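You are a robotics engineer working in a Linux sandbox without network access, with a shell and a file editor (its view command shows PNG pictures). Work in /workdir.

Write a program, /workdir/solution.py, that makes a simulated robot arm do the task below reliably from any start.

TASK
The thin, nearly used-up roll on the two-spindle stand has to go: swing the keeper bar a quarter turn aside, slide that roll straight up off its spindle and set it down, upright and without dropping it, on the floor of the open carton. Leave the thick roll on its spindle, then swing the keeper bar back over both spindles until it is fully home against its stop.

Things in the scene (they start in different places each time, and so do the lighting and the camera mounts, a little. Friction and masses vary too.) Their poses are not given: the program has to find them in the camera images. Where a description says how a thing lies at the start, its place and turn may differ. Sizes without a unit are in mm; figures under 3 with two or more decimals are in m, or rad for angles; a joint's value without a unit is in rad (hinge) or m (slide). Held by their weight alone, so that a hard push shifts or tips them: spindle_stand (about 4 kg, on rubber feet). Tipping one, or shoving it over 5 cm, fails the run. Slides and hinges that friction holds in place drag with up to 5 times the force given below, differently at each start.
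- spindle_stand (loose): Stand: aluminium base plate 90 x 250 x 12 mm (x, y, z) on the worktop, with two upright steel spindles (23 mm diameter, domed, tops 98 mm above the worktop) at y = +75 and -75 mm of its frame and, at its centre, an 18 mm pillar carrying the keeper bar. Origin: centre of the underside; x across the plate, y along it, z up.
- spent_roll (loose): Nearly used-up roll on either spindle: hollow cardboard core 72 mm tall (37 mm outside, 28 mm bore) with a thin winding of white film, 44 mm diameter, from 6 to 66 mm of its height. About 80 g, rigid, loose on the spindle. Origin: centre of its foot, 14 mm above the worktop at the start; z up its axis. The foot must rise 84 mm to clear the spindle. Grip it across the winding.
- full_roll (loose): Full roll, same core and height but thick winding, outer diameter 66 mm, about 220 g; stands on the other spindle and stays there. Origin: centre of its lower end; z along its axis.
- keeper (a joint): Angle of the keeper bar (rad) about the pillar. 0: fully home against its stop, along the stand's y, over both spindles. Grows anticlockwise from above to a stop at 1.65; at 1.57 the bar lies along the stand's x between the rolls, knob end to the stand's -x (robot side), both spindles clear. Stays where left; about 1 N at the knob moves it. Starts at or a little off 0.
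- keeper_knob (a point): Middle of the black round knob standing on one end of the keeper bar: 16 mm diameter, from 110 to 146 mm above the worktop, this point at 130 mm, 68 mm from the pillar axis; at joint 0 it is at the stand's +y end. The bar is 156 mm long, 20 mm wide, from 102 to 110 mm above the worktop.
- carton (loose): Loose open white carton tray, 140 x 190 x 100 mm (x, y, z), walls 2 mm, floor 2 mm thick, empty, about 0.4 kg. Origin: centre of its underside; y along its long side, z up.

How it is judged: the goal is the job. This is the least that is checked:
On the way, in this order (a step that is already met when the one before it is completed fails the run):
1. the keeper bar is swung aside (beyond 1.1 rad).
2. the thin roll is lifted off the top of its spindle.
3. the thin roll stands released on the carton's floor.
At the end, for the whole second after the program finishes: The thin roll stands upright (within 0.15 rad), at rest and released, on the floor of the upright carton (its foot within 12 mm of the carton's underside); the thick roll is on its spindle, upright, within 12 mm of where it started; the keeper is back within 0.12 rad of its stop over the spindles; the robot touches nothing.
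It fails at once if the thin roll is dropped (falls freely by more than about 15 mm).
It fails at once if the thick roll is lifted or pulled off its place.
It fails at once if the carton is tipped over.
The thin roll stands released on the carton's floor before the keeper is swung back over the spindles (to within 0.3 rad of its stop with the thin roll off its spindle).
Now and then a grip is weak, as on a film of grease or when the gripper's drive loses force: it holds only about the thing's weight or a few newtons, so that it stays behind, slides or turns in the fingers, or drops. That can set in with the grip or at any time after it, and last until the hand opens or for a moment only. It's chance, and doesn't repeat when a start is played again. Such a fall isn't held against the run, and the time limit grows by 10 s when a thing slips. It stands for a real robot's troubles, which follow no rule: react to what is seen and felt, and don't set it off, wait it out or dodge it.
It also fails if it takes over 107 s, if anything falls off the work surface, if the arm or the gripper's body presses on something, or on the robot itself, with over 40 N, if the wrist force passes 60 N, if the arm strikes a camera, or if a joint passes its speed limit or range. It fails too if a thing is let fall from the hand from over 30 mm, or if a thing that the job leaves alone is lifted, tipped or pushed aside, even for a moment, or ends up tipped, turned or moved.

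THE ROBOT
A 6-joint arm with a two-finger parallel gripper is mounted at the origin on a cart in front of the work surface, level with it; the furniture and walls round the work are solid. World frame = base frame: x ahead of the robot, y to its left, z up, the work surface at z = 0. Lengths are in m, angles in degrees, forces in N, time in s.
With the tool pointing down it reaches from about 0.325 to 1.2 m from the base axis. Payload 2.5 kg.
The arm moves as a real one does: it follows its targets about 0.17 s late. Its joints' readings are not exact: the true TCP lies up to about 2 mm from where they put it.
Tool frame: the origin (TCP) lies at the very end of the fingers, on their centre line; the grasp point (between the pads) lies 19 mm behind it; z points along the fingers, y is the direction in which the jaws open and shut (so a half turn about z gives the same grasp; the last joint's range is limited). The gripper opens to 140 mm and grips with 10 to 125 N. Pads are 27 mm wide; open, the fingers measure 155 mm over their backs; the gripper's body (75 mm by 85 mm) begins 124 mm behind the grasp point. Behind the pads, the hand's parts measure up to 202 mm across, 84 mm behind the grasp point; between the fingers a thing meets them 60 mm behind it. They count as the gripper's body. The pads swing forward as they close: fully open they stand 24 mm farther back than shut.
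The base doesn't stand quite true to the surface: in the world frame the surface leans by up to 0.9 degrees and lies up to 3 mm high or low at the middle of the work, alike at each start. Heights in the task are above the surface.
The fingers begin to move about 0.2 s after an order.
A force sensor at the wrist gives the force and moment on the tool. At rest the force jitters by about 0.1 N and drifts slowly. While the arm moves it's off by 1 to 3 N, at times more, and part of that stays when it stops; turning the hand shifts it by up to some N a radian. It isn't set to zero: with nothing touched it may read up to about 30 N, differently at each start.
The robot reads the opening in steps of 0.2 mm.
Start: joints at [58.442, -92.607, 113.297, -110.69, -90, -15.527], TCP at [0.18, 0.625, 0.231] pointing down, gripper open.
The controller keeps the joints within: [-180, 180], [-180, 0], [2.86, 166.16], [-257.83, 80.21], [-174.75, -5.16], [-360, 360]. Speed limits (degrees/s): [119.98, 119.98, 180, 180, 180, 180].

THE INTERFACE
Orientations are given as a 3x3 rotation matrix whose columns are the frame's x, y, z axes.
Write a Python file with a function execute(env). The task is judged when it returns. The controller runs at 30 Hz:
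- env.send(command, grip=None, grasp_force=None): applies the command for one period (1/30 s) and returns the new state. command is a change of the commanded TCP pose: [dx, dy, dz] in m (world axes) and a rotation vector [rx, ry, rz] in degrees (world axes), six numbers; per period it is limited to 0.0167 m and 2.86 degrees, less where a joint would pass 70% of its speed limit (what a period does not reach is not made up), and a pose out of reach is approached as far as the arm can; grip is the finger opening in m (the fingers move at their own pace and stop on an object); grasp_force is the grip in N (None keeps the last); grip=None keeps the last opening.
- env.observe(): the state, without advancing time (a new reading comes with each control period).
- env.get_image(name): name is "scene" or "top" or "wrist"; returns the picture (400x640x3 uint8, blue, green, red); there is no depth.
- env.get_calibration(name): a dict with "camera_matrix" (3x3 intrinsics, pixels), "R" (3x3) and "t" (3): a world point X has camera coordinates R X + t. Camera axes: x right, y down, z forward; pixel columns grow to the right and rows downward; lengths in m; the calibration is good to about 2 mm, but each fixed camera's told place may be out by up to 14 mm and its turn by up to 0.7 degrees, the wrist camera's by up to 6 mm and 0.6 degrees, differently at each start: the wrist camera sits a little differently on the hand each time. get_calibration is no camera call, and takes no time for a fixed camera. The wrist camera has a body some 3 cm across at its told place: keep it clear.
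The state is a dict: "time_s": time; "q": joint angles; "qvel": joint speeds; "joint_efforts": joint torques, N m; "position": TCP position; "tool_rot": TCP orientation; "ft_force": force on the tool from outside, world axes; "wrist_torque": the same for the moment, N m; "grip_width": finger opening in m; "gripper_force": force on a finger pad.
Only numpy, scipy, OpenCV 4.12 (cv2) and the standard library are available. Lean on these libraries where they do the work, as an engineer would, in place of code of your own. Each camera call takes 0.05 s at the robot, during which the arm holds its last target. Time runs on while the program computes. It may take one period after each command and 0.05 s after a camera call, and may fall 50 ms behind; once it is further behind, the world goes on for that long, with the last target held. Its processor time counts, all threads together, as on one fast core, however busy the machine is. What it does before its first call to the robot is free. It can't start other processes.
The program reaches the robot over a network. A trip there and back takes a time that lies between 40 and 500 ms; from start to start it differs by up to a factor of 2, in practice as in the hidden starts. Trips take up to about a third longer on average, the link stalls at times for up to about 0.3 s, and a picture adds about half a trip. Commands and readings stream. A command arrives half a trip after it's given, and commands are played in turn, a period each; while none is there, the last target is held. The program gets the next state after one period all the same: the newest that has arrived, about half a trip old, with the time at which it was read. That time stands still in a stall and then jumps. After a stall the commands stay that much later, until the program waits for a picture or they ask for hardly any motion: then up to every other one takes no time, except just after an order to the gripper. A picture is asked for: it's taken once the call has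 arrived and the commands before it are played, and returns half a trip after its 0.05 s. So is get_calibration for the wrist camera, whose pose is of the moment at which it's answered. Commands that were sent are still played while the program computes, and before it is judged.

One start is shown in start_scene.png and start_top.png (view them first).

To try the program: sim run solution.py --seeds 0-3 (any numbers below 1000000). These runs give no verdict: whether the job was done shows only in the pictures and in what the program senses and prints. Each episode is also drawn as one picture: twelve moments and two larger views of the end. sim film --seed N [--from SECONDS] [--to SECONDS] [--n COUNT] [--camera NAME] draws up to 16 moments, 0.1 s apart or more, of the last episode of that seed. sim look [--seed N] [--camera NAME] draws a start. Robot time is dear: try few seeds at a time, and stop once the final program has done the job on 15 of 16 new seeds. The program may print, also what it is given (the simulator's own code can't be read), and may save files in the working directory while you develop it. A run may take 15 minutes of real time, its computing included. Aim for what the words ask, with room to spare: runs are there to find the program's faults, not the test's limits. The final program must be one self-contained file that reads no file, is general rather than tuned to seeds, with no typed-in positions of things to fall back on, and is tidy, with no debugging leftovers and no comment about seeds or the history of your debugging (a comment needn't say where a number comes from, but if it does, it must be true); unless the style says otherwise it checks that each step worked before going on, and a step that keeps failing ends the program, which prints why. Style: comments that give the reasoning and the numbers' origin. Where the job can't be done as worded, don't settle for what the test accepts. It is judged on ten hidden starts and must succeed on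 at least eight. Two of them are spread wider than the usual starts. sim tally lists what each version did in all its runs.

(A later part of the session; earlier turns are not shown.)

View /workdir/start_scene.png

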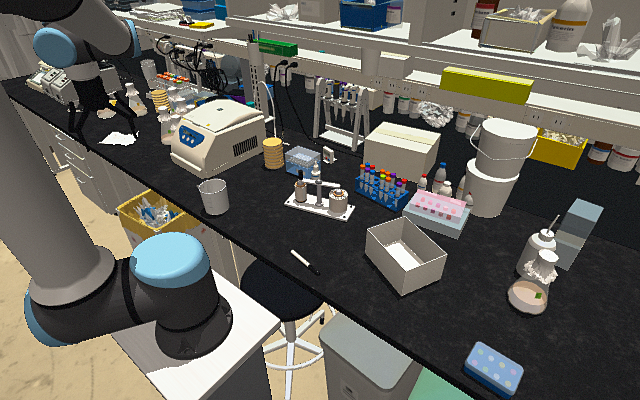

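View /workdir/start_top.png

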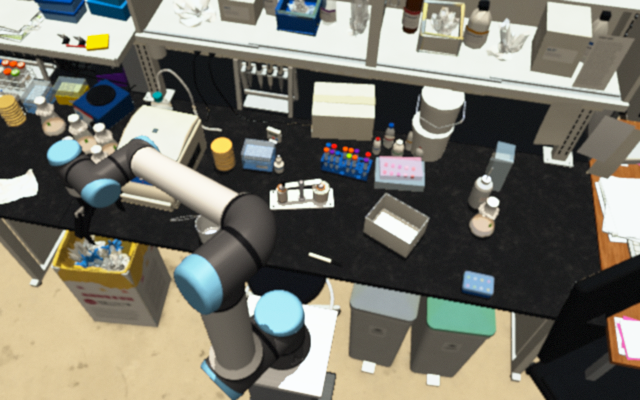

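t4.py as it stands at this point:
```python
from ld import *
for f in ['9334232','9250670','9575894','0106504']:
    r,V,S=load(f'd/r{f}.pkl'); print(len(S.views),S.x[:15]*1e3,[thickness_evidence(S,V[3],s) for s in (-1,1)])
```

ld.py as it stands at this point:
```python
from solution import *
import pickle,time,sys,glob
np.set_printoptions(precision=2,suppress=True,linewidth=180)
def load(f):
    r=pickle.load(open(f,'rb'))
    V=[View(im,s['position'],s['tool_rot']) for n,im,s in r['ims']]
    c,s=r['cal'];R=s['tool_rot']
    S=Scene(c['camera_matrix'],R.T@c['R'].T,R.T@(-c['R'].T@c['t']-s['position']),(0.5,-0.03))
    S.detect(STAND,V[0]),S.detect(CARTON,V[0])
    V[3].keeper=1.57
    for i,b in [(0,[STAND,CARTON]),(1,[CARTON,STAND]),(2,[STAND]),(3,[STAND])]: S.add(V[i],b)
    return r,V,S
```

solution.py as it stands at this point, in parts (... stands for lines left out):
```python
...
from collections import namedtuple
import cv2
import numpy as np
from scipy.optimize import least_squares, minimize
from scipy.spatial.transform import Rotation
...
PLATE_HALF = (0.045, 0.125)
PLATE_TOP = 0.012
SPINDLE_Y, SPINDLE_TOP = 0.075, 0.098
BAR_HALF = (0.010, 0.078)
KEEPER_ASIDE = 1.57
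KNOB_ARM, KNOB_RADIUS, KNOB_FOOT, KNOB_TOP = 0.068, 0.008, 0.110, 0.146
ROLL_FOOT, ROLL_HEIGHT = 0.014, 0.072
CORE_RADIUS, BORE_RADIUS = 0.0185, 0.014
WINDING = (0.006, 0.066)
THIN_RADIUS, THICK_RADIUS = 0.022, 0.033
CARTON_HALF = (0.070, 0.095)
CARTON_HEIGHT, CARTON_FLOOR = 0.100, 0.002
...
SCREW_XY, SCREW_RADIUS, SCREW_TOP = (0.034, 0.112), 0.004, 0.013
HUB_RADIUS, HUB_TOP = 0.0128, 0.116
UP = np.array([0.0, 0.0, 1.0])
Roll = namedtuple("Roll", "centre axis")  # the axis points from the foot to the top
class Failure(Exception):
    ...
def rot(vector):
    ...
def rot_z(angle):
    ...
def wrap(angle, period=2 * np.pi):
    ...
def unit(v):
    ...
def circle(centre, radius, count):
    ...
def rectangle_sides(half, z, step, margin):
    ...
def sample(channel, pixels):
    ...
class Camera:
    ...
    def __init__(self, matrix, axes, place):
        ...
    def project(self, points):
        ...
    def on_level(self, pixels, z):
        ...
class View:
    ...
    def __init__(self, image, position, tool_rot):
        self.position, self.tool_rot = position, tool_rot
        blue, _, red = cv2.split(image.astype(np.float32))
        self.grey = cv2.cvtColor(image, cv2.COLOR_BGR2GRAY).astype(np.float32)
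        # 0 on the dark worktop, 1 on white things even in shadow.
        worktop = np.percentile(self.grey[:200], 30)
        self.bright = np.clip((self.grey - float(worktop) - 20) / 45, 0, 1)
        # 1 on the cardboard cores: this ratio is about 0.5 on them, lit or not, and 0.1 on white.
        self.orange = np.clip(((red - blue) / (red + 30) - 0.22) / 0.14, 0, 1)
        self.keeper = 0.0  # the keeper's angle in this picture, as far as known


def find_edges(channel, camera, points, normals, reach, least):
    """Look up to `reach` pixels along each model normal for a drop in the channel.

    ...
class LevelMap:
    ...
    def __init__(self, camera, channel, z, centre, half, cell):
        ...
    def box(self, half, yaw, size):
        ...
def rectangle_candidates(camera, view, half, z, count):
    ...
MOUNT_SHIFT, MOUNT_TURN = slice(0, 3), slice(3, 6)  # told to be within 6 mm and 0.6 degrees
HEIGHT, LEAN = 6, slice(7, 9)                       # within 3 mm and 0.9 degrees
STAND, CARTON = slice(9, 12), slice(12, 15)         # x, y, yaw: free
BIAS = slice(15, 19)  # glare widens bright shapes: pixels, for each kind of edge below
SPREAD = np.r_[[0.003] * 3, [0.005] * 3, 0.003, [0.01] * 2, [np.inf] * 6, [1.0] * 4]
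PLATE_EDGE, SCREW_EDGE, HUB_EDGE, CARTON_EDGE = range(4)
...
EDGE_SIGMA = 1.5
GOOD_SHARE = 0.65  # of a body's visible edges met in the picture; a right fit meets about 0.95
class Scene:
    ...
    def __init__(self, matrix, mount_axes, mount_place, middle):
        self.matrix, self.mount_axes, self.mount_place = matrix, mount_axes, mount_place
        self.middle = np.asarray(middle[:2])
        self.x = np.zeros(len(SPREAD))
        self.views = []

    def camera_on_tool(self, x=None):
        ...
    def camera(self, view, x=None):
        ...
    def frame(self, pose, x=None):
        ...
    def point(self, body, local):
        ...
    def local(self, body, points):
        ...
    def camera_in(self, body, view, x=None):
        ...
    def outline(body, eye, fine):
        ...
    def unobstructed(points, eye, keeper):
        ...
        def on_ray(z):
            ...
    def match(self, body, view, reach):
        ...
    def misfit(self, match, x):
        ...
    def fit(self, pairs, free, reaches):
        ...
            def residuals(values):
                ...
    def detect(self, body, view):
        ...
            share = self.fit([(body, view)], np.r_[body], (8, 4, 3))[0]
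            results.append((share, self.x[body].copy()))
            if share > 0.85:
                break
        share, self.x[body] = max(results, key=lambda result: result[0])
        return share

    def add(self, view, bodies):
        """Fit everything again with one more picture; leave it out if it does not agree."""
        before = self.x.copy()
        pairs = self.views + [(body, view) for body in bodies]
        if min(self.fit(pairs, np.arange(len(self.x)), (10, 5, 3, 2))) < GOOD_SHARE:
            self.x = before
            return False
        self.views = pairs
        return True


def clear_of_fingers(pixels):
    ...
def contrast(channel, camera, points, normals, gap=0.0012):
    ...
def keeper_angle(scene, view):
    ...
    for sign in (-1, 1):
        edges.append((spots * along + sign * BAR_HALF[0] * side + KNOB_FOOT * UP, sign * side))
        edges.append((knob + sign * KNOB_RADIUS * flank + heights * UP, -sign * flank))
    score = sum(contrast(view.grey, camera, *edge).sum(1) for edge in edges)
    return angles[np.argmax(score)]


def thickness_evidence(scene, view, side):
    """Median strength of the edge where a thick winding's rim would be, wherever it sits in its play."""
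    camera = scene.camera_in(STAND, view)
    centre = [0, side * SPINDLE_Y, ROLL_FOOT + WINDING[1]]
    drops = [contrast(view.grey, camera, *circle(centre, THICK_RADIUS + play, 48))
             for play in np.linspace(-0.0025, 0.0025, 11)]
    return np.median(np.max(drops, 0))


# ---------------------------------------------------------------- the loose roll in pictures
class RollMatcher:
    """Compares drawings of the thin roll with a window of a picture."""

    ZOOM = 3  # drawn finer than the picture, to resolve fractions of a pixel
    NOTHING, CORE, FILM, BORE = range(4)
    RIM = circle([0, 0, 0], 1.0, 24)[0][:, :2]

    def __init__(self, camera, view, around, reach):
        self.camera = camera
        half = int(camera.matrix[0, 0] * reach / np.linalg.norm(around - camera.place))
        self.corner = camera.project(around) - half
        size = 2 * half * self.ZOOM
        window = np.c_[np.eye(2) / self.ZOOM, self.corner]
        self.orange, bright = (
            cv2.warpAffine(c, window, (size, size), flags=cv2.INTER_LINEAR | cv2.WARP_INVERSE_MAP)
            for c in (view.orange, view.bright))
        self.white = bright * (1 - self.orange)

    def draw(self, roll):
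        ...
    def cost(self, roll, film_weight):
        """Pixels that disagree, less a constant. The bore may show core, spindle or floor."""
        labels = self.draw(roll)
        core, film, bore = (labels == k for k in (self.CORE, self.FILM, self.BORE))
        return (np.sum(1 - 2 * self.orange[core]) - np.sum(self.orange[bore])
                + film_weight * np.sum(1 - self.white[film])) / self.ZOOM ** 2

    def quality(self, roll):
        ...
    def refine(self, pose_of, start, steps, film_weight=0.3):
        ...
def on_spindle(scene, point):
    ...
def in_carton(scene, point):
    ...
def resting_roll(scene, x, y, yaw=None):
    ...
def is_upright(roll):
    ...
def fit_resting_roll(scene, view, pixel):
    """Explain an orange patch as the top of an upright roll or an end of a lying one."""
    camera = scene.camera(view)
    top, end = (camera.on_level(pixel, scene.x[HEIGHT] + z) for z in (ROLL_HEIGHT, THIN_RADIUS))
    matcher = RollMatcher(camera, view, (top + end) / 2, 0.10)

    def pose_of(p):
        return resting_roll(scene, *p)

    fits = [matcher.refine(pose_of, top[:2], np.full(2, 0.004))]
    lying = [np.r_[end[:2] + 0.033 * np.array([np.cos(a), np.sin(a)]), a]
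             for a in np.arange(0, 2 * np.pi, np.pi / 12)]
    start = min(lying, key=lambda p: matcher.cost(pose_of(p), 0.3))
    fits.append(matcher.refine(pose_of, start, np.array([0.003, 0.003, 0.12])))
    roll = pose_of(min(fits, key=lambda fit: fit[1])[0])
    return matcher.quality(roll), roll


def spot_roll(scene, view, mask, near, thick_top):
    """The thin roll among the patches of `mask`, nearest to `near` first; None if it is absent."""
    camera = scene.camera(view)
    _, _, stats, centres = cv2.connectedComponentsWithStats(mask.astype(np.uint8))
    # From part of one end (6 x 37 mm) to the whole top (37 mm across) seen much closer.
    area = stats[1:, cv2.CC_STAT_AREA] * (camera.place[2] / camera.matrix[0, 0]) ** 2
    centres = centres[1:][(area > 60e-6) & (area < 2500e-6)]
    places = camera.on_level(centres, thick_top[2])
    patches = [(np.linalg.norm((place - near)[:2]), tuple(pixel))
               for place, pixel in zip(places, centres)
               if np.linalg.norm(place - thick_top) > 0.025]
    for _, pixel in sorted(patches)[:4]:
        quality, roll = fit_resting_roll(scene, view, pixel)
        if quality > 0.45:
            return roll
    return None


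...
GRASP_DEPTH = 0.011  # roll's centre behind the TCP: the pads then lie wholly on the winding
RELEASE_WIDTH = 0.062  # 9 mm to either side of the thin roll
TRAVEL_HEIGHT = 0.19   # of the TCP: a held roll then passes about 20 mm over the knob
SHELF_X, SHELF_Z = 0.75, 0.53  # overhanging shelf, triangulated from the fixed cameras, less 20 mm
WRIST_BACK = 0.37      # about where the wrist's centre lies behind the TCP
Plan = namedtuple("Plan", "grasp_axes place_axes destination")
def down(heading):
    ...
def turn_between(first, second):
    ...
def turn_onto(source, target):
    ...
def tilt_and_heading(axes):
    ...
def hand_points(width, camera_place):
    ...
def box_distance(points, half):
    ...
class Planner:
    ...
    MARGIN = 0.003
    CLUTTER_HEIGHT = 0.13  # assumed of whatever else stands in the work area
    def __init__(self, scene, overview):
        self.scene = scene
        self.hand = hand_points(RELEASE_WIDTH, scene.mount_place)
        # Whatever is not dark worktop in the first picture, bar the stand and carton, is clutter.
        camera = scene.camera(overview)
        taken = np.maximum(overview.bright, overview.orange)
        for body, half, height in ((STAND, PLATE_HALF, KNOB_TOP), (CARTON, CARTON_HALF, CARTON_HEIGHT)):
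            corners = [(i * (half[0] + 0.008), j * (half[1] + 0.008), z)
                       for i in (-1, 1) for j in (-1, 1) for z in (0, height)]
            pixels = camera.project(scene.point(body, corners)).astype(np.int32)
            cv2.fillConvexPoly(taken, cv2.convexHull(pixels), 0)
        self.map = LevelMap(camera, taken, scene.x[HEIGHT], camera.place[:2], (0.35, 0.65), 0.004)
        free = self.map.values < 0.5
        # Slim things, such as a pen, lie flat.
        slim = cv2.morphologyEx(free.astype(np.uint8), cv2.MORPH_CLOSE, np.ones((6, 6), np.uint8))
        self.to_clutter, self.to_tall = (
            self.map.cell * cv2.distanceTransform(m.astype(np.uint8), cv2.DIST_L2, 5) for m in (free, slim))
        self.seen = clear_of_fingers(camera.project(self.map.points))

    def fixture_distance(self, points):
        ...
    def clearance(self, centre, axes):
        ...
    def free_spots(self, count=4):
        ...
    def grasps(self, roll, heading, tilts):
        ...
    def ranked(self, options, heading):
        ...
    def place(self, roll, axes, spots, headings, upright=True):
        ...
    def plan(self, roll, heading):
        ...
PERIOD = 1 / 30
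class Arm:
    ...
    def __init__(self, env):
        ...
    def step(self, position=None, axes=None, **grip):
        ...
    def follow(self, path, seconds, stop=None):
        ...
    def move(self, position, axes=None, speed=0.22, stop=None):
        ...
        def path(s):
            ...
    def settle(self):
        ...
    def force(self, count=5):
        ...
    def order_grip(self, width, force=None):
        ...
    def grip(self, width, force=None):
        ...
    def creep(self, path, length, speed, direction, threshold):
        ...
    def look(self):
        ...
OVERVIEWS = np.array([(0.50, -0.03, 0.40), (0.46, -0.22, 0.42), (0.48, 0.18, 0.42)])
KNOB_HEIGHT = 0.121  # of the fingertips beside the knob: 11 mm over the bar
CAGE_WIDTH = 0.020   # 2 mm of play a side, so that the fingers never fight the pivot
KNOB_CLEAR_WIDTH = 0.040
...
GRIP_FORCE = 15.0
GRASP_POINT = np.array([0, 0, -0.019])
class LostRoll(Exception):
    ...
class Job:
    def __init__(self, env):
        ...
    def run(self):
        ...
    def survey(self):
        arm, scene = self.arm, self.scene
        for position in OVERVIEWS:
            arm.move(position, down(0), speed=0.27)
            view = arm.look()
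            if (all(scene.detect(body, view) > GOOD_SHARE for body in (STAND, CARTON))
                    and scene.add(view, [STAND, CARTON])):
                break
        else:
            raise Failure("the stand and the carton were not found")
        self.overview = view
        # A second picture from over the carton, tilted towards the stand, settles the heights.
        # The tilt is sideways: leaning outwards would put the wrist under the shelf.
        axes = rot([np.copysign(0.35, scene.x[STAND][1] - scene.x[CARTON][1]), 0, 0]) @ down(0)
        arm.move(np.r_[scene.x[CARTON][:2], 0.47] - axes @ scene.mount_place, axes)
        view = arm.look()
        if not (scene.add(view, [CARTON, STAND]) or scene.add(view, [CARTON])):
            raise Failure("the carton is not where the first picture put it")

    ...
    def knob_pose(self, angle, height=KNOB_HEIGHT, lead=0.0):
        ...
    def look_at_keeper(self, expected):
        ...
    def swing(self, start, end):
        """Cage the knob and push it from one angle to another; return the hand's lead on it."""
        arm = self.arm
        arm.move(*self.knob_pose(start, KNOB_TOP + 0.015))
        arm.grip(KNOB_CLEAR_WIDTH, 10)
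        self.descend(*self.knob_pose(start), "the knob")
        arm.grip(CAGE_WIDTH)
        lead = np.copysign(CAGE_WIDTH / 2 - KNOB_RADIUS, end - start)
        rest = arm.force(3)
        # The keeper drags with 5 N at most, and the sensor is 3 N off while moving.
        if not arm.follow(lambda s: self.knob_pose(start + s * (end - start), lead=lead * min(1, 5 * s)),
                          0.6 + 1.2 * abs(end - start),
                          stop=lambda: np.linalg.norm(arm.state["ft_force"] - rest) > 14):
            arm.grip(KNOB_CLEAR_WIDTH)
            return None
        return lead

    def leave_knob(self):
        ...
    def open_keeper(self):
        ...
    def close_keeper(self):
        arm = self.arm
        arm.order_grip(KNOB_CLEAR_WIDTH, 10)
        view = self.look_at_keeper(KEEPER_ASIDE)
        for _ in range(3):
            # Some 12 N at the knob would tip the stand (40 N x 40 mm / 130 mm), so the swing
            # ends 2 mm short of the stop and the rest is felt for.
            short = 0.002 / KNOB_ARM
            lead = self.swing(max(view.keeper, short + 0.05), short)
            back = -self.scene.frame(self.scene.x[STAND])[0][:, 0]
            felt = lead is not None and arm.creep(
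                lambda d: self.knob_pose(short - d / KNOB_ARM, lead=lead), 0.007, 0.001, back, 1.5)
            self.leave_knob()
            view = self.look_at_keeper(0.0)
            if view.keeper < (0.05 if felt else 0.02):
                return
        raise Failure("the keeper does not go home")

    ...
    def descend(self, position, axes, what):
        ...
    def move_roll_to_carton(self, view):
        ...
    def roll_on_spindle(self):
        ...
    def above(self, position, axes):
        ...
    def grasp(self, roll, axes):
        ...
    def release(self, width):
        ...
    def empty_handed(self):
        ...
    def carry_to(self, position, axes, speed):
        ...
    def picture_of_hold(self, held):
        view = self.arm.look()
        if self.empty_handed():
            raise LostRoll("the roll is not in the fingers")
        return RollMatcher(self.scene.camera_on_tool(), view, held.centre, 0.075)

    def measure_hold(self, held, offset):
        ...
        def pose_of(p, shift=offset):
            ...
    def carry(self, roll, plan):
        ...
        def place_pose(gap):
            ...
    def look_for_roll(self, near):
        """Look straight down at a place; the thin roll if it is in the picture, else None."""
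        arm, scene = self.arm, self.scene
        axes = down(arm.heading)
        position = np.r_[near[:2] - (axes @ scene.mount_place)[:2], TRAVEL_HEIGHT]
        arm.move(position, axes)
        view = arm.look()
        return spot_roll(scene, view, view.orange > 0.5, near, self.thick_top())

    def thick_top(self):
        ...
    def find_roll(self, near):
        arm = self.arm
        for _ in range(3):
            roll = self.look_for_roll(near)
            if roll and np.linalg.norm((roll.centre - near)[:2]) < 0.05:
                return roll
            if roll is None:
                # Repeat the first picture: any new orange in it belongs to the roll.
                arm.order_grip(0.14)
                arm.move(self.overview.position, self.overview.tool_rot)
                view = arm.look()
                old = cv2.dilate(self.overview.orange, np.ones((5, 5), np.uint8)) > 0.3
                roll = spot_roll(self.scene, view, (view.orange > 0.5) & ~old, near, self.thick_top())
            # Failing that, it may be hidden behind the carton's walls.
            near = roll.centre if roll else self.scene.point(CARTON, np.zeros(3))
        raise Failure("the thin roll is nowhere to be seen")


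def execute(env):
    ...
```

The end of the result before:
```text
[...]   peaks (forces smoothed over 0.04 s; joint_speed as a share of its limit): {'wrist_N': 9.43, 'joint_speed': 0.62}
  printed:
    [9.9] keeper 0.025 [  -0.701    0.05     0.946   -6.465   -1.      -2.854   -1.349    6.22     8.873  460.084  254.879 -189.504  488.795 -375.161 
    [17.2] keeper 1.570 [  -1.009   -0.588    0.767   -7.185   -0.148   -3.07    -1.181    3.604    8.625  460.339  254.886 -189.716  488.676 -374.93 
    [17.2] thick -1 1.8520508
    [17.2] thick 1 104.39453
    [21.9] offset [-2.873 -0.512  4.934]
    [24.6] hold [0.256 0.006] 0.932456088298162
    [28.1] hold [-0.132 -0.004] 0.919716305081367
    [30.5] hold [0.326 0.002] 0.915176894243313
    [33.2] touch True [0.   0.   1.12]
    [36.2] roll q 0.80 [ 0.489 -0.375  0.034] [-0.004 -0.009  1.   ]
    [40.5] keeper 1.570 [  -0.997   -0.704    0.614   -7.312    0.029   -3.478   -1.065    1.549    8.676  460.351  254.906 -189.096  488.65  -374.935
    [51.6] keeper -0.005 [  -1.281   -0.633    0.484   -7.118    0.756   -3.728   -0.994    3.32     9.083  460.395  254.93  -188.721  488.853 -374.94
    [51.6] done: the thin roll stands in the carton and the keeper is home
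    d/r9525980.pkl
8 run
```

```bash
cd /workdir; cat > t4.py <<'E'
from ld import *
out=[]
for f in sorted(glob.glob('d/r*')):
    if '9605465' in f: continue
    r,V,S=load(f); v=V[3]; cam=S.camera_in(STAND,v); lg=np.log(v.grey+10); o=[]
    for side in (-1,1):
        c=[0,side*SPINDLE_Y,.08]
        n=circle(c,1,48)[1]; inner=n[:,1]*side<-0.5
        d=np.max([contrast(lg,cam,*circle(c,THICK_RADIUS+p,48)) for p in np.linspace(-.0025,.0025,11)],0)
        o.append(np.median(d[inner]))
    im=r['ims'][-3][1];out.append(cv2.resize(im[80:190,265:375],None,fx=3,fy=3,interpolation=cv2.INTER_CUBIC))
    out.append(cv2.cvtColor(cv2.resize((V[-3].orange[80:190,265:375]*255).astype('uint8'),None,fx=3,fy=3),cv2.COLOR_GRAY2BGR))
    print(f,np.array(o))
cv2.imwrite('m.png',np.vstack([np.hstack(out[i:i+6]) for i in range(0,24,6)]))
E
OMP_NUM_THREADS=1 python3 t4.py
```

View /workdir/m.png

```text
d/r0106504.pkl [0.  0.6]
d/r9233669.pkl [ 0.23 -0.  ]
d/r9250670.pkl [0.01 0.72]
d/r9334232.pkl [0.   0.39]
d/r9400771.pkl [0.61 0.  ]
d/r9431452.pkl [0.   0.52]
d/r9475441.pkl [0.   0.44]
d/r9525980.pkl [-0.    0.65]
d/r9575894.pkl [0.01 0.61]
d/r9613623.pkl [ 0.45 -0.  ]
d/r9625364.pkl [ 0.48 -0.  ]
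d/r9807501.pkl [0.38 0.01]
```

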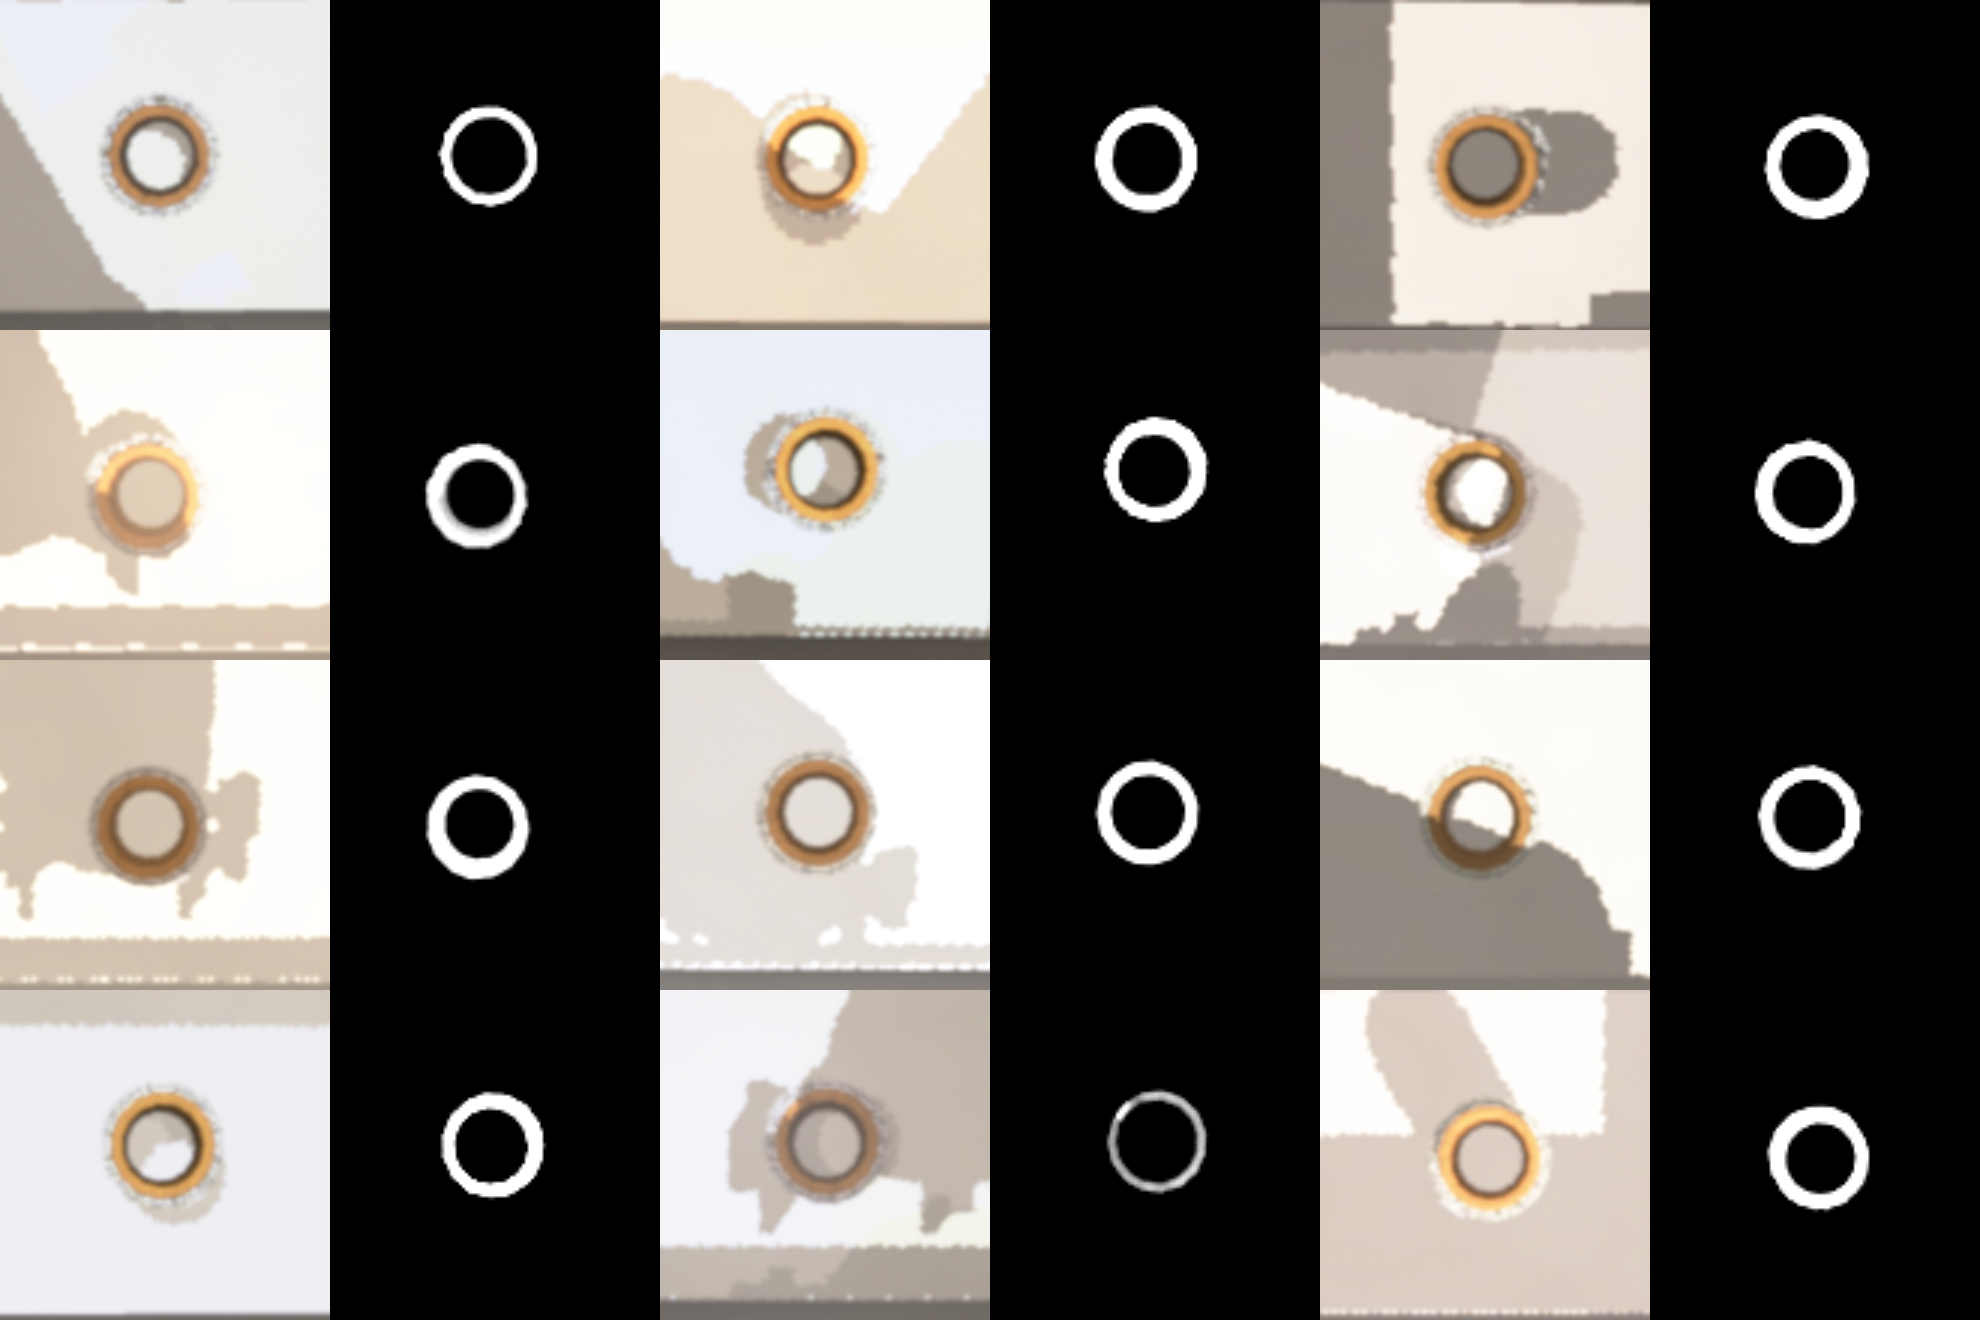

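```bash
cd /workdir; python3 - <<'E'
s=open('part1.py').read()
a=s.index("        # 1 on the cardboard");b=s.index("        self.keeper = 0.0")
s=s[:a]+'''        # 1 on the cardboard cores. Even in shadow and glare their warmth is 0.2 above that of
        # white things, which itself changes with the colour of the light.
        warmth = (red - blue) / (red + 30)
        whites = warmth[(self.bright == 1) & (red < 245) & (warmth > -0.05) & (warmth < 0.22)]
        white = float(np.median(whites)) if whites.size > 500 else 0.1
        self.orange = np.clip((warmth - white - 0.11) / 0.09, 0, 1)
'''+s[b:]
open('part1.py','w').write(s)
s=open('part2.py').read()
a=s.index("def thickness_evidence");b=s.index("# ---------------------------------------------------------------- the loose")
s=s[:a]+'''def thickness_evidence(scene, view, side):
    """Strength of the edge at a thick winding's rim: about 0.5 on that roll, 0 on the thin one.

    Seen from over the pillar, the lit top meets the darker flank on the pillar's
    side. Ratios of brightness make this the same in shadow.
    """
    camera = scene.camera_in(STAND, view)
    points, normals = circle([0, side * SPINDLE_Y, ROLL_FOOT + WINDING[1]], THICK_RADIUS, 48)
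    inner = side * normals[:, 1] < -0.5
    level = np.log(view.grey + 10)
    drops = [contrast(level, camera, points + play * normals, normals)[inner]
             for play in np.linspace(-0.0025, 0.0025, 11)]  # the roll is loose on its spindle
    return np.median(np.max(drops, 0))


'''+s[b:]
s=s.replace("        if quality > 0.45:","        if quality > GOOD_OVERLAP:").replace("class RollMatcher:","GOOD_OVERLAP = 0.4  # of a drawn core with the picture; a right drawing gives about 0.8\n\n\nclass RollMatcher:")
open('part2.py','w').write(s)
s=open('part3.py').read()
s=s.replace("< 0.45 or","< GOOD_OVERLAP or")
open('part3.py','w').write(s)
E
cat part1.py part2.py part3.py > solution.py
cat > t4.py <<'E'
from ld import *
out=[]
for f in sorted(glob.glob('d/r*')):
    if '9605465' in f: continue
    r,V,S=load(f); th=[thickness_evidence(S,V[3],s) for s in (-1,1)];side=(-1,1)[np.argmin(th)]
    v=V[-3];near=S.point(CARTON,[0,0,0]);ro=spot_roll(S,v,v.orange>.5,near,S.point(STAND,[0,-side*.075,.086]))
    held=Roll(np.array([0,0,-.011]),-UP);H=[]
    for v2 in V[4:8]:
        m=RollMatcher(S.camera_on_tool(),v2,held.centre,.075);H.append(m.refine(lambda p:Roll(held.centre+p,held.axis),np.zeros(3),np.full(3,.002),0)[0][2]*1e3)
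    print(f,np.array(th),round(RollMatcher(S.camera(v),v,ro.centre,.08).quality(ro),2),np.array(H))
    out.append(cv2.resize(np.hstack([V[0].orange,V[-3].orange])*255,None,fx=.45,fy=.45).astype('uint8'))
cv2.imwrite('m.png',np.vstack([np.hstack(out[i:i+3]) for i in range(0,12,3)]))
E
OMP_NUM_THREADS=1 python3 t4.py
```

View /workdir/m.png

```text
d/r0106504.pkl [0.  0.6] 0.59 [-0.9   3.4   6.78  6.18]
d/r9233669.pkl [ 0.23 -0.  ] 0.76 [3.32 6.93 4.37 5.1 ]
d/r9250670.pkl [0.01 0.72] 0.9 [1.47 4.07 3.91 6.28]
d/r9334232.pkl [0.   0.39] 0.77 [0.29 2.74 1.5  1.55]
d/r9400771.pkl [0.61 0.  ] 0.78 [3.01 6.07 5.25 5.33]
d/r9431452.pkl [0.   0.52] 0.84 [0.74 1.16 3.81 4.7 ]
d/r9475441.pkl [0.   0.44] 0.88 [0.28 2.58 0.84 3.46]
d/r9525980.pkl [-0.    0.65] 0.89 [-1.19  7.17  2.12  3.3 ]
d/r9575894.pkl [0.01 0.61] 0.85 [-0.32  0.73  1.5   3.27]
d/r9613623.pkl [ 0.45 -0.  ] 0.91 [0.81 2.78 4.22 5.2 ]
d/r9625364.pkl [ 0.48 -0.  ] 0.77 [1.22 2.42 3.55 4.13]
d/r9807501.pkl [0.38 0.01] 0.87 [1.41 1.73 4.13 5.94]
```

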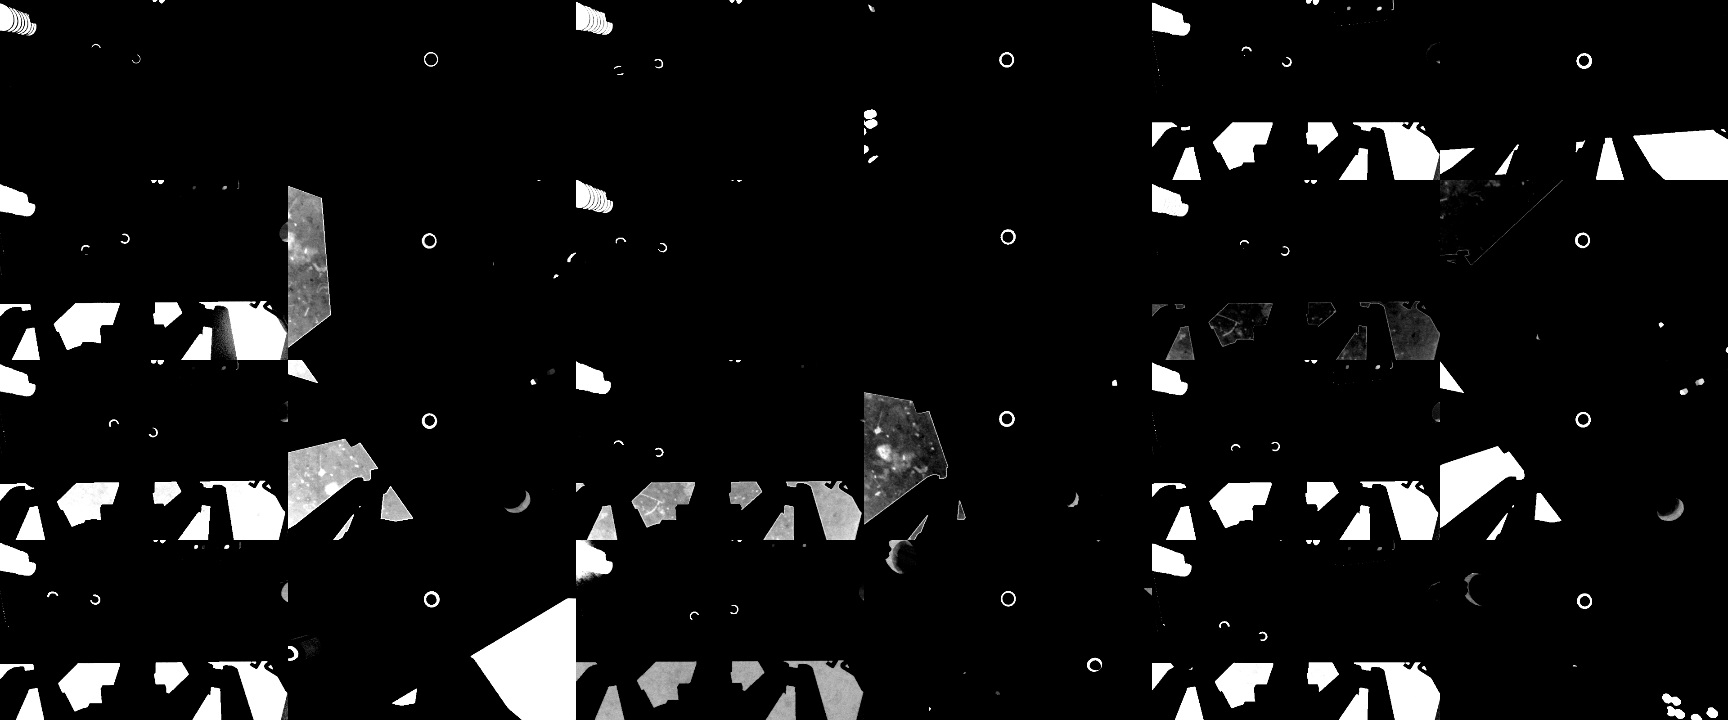

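```bash
cd /workdir; python3 - <<'E'
s=open('part1.py').read()
a=s.index("        # 1 on the cardboard");b=s.index("        self.keeper = 0.0")
s=s[:a]+'''        self.warmth = (red - blue) / (red + 30)
'''+s[b:]
s=s.replace('''as far as known
''','''as far as known

    def orange(self, white):
        """1 on the cardboard cores: even in shadow and glare their warmth is 0.2 above white's."""
        return np.clip((self.warmth - white - 0.11) / 0.09, 0, 1)
''')
s=s.replace('''        self.views = []
''','''        self.views = []
        self.white = 0.1  # warmth of white things, until measured
''')
s=s.replace('''    def add(self''','''    def measure_white(self, view):
        """Take the colour of the light from the inside of the carton, where not overexposed."""
        grid = np.linspace(-0.9, 0.9, 30)
        points = [(i * CARTON_HALF[0], j * CARTON_HALF[1], CARTON_HEIGHT) for i in grid for j in grid]
        pixels = self.camera_in(CARTON, view).project(np.array(points))
        grey = sample(view.grey, pixels)
        usable = (grey > 80) & (grey < 225)
        if usable.any():
            self.white = float(np.median(sample(view.warmth, pixels)[usable]))

    def add(self''')
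open('part1.py','w').write(s)
s=open('part2.py').read()
s=s.replace("def __init__(self, camera, view, around, reach):","def __init__(self, camera, view, white, around, reach):").replace("(view.orange, view.bright)","(view.orange(white), view.bright)")
s=s.replace("self.white = bright *","self.film = bright *").replace("self.white[film]","self.film[film]")
s=s.replace("RollMatcher(camera, view, (top","RollMatcher(camera, view, scene.white, (top").replace("overview.orange)","overview.orange(scene.white))")
open('part2.py','w').write(s)
s=open('part3.py').read()
s=s.replace("view, held.centre, 0.075","view, self.scene.white, held.centre, 0.075")
s=s.replace("view.orange > 0.5, near","view.orange(scene.white) > 0.5, near")
s=s.replace("        arm = self.arm\n        for _ in range(3):\n            roll =","        arm, scene = self.arm, self.scene\n        for _ in range(3):\n            roll =")
s=s.replace('''self.overview.orange, np.ones((5, 5), np.uint8)) > 0.3
                roll = spot_roll(self.scene, view, (view.orange > 0.5) & ~old, near, self.thick_top())''','''self.overview.orange(scene.white), np.ones((5, 5), np.uint8)) > 0.3
                new = (view.orange(scene.white) > 0.5) & ~old
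                roll = spot_roll(scene, view, new, near, self.thick_top())''')
s=s.replace("else self.scene.point(CARTON, np.zeros(3))","else scene.point(CARTON, np.zeros(3))")
s=s.replace("        self.overview = view\n","        self.overview = view\n        scene.measure_white(view)\n")
open('part3.py','w').write(s)
E
cat part1.py part2.py part3.py > solution.py
sed -i 's/^    return r,V,S/    S.measure_white(V[0])\n    return r,V,S/' ld.py
sed -i 's/v.orange>/v.orange(S.white)>/; s/v2,held/v2,S.white,held/; s/v,ro.centre/v,S.white,ro.centre/; s/V\[0\].orange,V\[-3\].orange/V[0].orange(S.white),V[-3].orange(S.white)/; s/print(f,/print(f,round(S.white,2),/' t4.py; OMP_NUM_THREADS=1 python3 t4.py
cat > stage.py <<'E'

# ---- staged mishaps (test only)
_carry=Job.carry; _n=[0]
def carry(self, roll, plan):
    _n[0]+=1; arm=self.arm
    print('plan', roll, plan.grasp_axes[:,2], plan.place_axes[:,2], plan.destination)
    if MODE=='stay' and _n[0]<=2:
        ct=self.carry_to; first=[True]
        def carry_to(p,a,speed):
            if first[0]:
                first[0]=False
                arm.grip(0.048); arm.move(arm.position+UP*(0.062 if _n[0]==1 else 0.018)); arm.settle(); arm.grip(0.0)
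            ct(p,a,speed)
        self.carry_to=carry_to
        try: return _carry(self,roll,plan)
        finally: del self.carry_to
    if MODE in('table','carton') and _n[0]==1:
        if MODE=='table':
            spot=next(self.planner.free_spots()); plan=self.planner.place(roll,plan.grasp_axes,[spot],np.arange(8)*np.pi/4)
        _carry(self,roll,plan); t0=arm.state['time_s']
        self.release(RELEASE_WIDTH)
        c=plan.destination.centre; h=PUSH+(self.scene.x[CARTON][2] if MODE=='carton' else 0); d=np.array([np.cos(h),np.sin(h),0])
        arm.order_grip(0.0); ax=down(arm.heading+wrap(h-arm.heading,np.pi))
        arm.move(np.r_[(c-0.043*d)[:2],0.19],ax); arm.move(c-0.043*d+0.027*UP); arm.move(c+0.004*d+0.027*UP,speed=0.05)
        arm.move(np.r_[arm.position[:2],0.19])
        print('staging took',arm.state['time_s']-t0)
        raise LostRoll('staged')
    return _carry(self,roll,plan)
Job.carry=carry
E
(cat solution.py harness.py; echo "MODE='stay'"; cat stage.py) > dev.py; sim run dev.py --seeds 13 | cut -c1-260
(cat solution.py harness.py; echo "MODE='table';PUSH=0.9"; cat stage.py) > dev.py; sim run dev.py --seeds 0 | cut -c1-260
```

```text
d/r0106504.pkl 0.06 [0.  0.6] 0.79 [4.1  4.28 4.79 4.85]
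d/r9233669.pkl 0.16 [ 0.23 -0.  ] 0.79 [5.11 5.58 4.37 4.87]
d/r9250670.pkl 0.1 [0.01 0.72] 0.88 [4.08 5.3  5.99 6.8 ]
d/r9334232.pkl 0.16 [0.   0.39] 0.73 [2.11 3.56 2.24 2.77]
d/r9400771.pkl 0.12 [0.61 0.  ] 0.85 [4.68 4.86 4.36 4.91]
d/r9431452.pkl 0.09 [0.   0.52] 0.84 [3.51 4.12 3.81 4.59]
d/r9475441.pkl 0.14 [0.   0.44] 0.86 [1.11 4.19 1.22 3.44]
d/r9525980.pkl 0.05 [-0.    0.65] 0.89 [1.99 2.46 2.42 3.06]
d/r9575894.pkl 0.09 [0.01 0.61] 0.84 [1.81 2.78 1.74 3.22]
d/r9613623.pkl 0.07 [ 0.45 -0.  ] 0.87 [4.47 4.48 4.28 5.34]
d/r9625364.pkl 0.07 [ 0.48 -0.  ] 0.76 [3.74 3.6  3.65 4.28]
d/r9807501.pkl 0.1 [0.38 0.01] 0.86 [3.22 4.04 4.46 6.19]
seed 13: ran (60.68 s, 1.08 s of it while the program computed)
  peaks (forces smoothed over 0.04 s; joint_speed as a share of its limit): {'wrist_N': 4.36, 'joint_speed': 0.62}
  printed:
    [9.3] keeper 0.050 [   0.698   -3.998    0.689    1.162   -5.085    0.466   -1.324    6.208    6.337  603.469   68.065 -141.607  508.437 -439.293 -731.47 ]
    [16.6] keeper 1.555 [   1.801   -3.062    0.597    2.295   -7.268   -0.855   -1.265    5.41     7.542  602.921   67.975 -140.117  508.819 -439.7   -729.531]
    [16.6] thick -1 0.0
    [16.6] thick 1 0.19653988
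    [20.9] plan Roll(centre=array([ 0.592, -0.007,  0.049]), axis=array([-0.005, -0.008,  1.   ])) [ 0.005  0.008 -1.   ] [ 0.005  0.008 -1.   ] Roll(centre=array([ 0.509, -0.44 ,  0.034]), axis=array([-0.005, -0.008,  1.   ]))
    [21.2] offset [-1.945 -0.551  2.095]
    [23.5] the roll left the fingers: looking for it
    [26.2] roll q 0.88 [ 0.593 -0.007  0.049] [-0.005 -0.008  1.   ]
    [29.4] plan Roll(centre=array([ 0.593, -0.007,  0.049]), axis=array([-0.005, -0.008,  1.   ])) [ 0.005  0.008 -1.   ] [ 0.005  0.008 -1.   ] Roll(centre=array([ 0.509, -0.44 ,  0.034]), axis=array([-0.005, -0.008,  1.   ]))
    [29.7] offset [-1.129 -0.42   1.162]
    [33.6] hold [18.738  0.037] 0.932337712973781
    [33.6] the roll slid 19 mm and turned 0.04 rad in the fingers
    [36.8] hold [-0.138 -0.029] 0.9254538140426792
    [39.0] hold [ 0.276 -0.019] 0.9244385353333406
    [42.1] touch True [0.    0.    0.172]
    [45.0] roll q 0.85 [ 0.511 -0.442  0.034] [-0.005 -0.008  1.   ]
    [48.7] keeper 1.555 [   1.933   -2.988    0.576    2.417   -7.465   -1.062   -1.122    4.814    7.936  602.874   67.99  -139.821  508.866 -439.7   -729.256]
    [59.2] keeper -0.005 [   1.836   -2.852    0.433    2.734   -7.194   -1.166   -0.992    5.397    8.553  602.907   68.004 -139.651  508.945 -439.705 -729.108]
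    [59.2] done: the thin roll stands in the carton and the keeper is home
    d/r9398163.pkl
seed 13 drawn, picture: /workdir/pics/film_20_13.png
1 run
seed 0: ran (92.36 s, 2.19 s of it while the program computed)
  peaks (forces smoothed over 0.04 s; joint_speed as a share of its limit): {'wrist_N': 10.35, 'joint_speed': 0.67}
  printed:
    [9.3] keeper 0.000 [    3.881    -1.365     0.719    -7.219     1.307    -1.335    -2.083     6.946    10.551   571.33    169.871  -282.463   509.621  -345.153 -1085.575]
    [16.7] keeper 1.575 [    2.972    -2.729     0.753    -9.01      2.85      1.064    -1.872     5.44      9.698   572.012   169.876  -283.746   508.84   -344.645 -1088.698]
    [16.7] thick -1 0.0033335686
    [16.7] thick 1 0.4438429
    [21.0] plan Roll(centre=array([0.551, 0.097, 0.05 ]), axis=array([-0.005, -0.01 ,  1.   ])) [ 0.005  0.01  -1.   ] [ 0.005  0.01  -1.   ] Roll(centre=array([ 0.509, -0.345,  0.033]), axis=array([-0.005, -0.01 ,  1.   ]))
    [21.5] offset [-2.576 -0.008  3.455]
    [24.4] hold [0.254 0.006] 0.9398914719700244
    [26.3] hold [0.254 0.006] 0.9413361138902314
    [29.0] hold [0.388 0.012] 0.9401610119531307
    [32.0] touch True [0.    0.    0.485]
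    [36.8] staging took 4.7333
    [36.8] staged: looking for it
    [39.2] roll q 0.79 [ 0.514 -0.045  0.02 ] [0.523 0.853 0.011]
    [40.6] roll q 0.76 [ 0.515 -0.045  0.02 ] [0.527 0.85  0.011]
    [44.2] plan Roll(centre=array([ 0.515, -0.045,  0.02 ]), axis=array([0.527, 0.85 , 0.011])) [ 0.  0. -1.] [ 0.  0. -1.] Roll(centre=array([ 0.485, -0.101,  0.019]), axis=array([0.707, 0.707, 0.011]))
    [44.6] offset [-1.     0.274 -0.566]
    [47.6] hold [2.471 0.004] 0.8967524500931149
    [49.0] hold [2.238 0.005] 0.897379934418219
    [51.4] hold [2.442 0.003] 0.88895979087811
    [53.4] touch True [0.    0.    2.549]
    [56.6] roll q 0.78 [ 0.485 -0.102  0.019] [0.708 0.706 0.011]
    [60.7] plan Roll(centre=array([ 0.485, -0.102,  0.019]), axis=array([0.708, 0.706, 0.011])) [-0.501 -0.499 -0.707] [-0.32   0.627 -0.71 ] Roll(centre=array([ 0.492, -0.313,  0.033]), axis=array([-0.005, -0.01 ,  1.   ]))
    [61.2] offset [-0.954  0.28   2.568]
    [64.2] hold [0.295 0.011] 0.9078131045411885
    [67.5] hold [-0.349 -0.002] 0.9314014781898545
    [69.7] hold [ 0.342 -0.016] 0.9348027454986017
    [71.7] touch True [0.    0.    2.502]
    [75.4] roll q 0.79 [ 0.492 -0.312  0.033] [-0.005 -0.01   1.   ]
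    [78.9] keeper 1.575 [    3.014    -2.788     0.47     -9.167     2.876     0.739    -1.653     4.674    10.006   571.986   169.873  -283.781   508.906  -344.736 -1088.455]
    [90.9] keeper -0.010 [    2.942    -2.754     0.156    -8.902     3.219     0.598    -1.504     5.387    10.667   572.081   169.947  -283.523   509.049  -344.73  -1088.309]
    [90.9] done: the thin roll stands in the carton and the keeper is home
    d/r9606434.pkl
seed 0 drawn, picture: /workdir/pics/film_21_0.png
1 run
```

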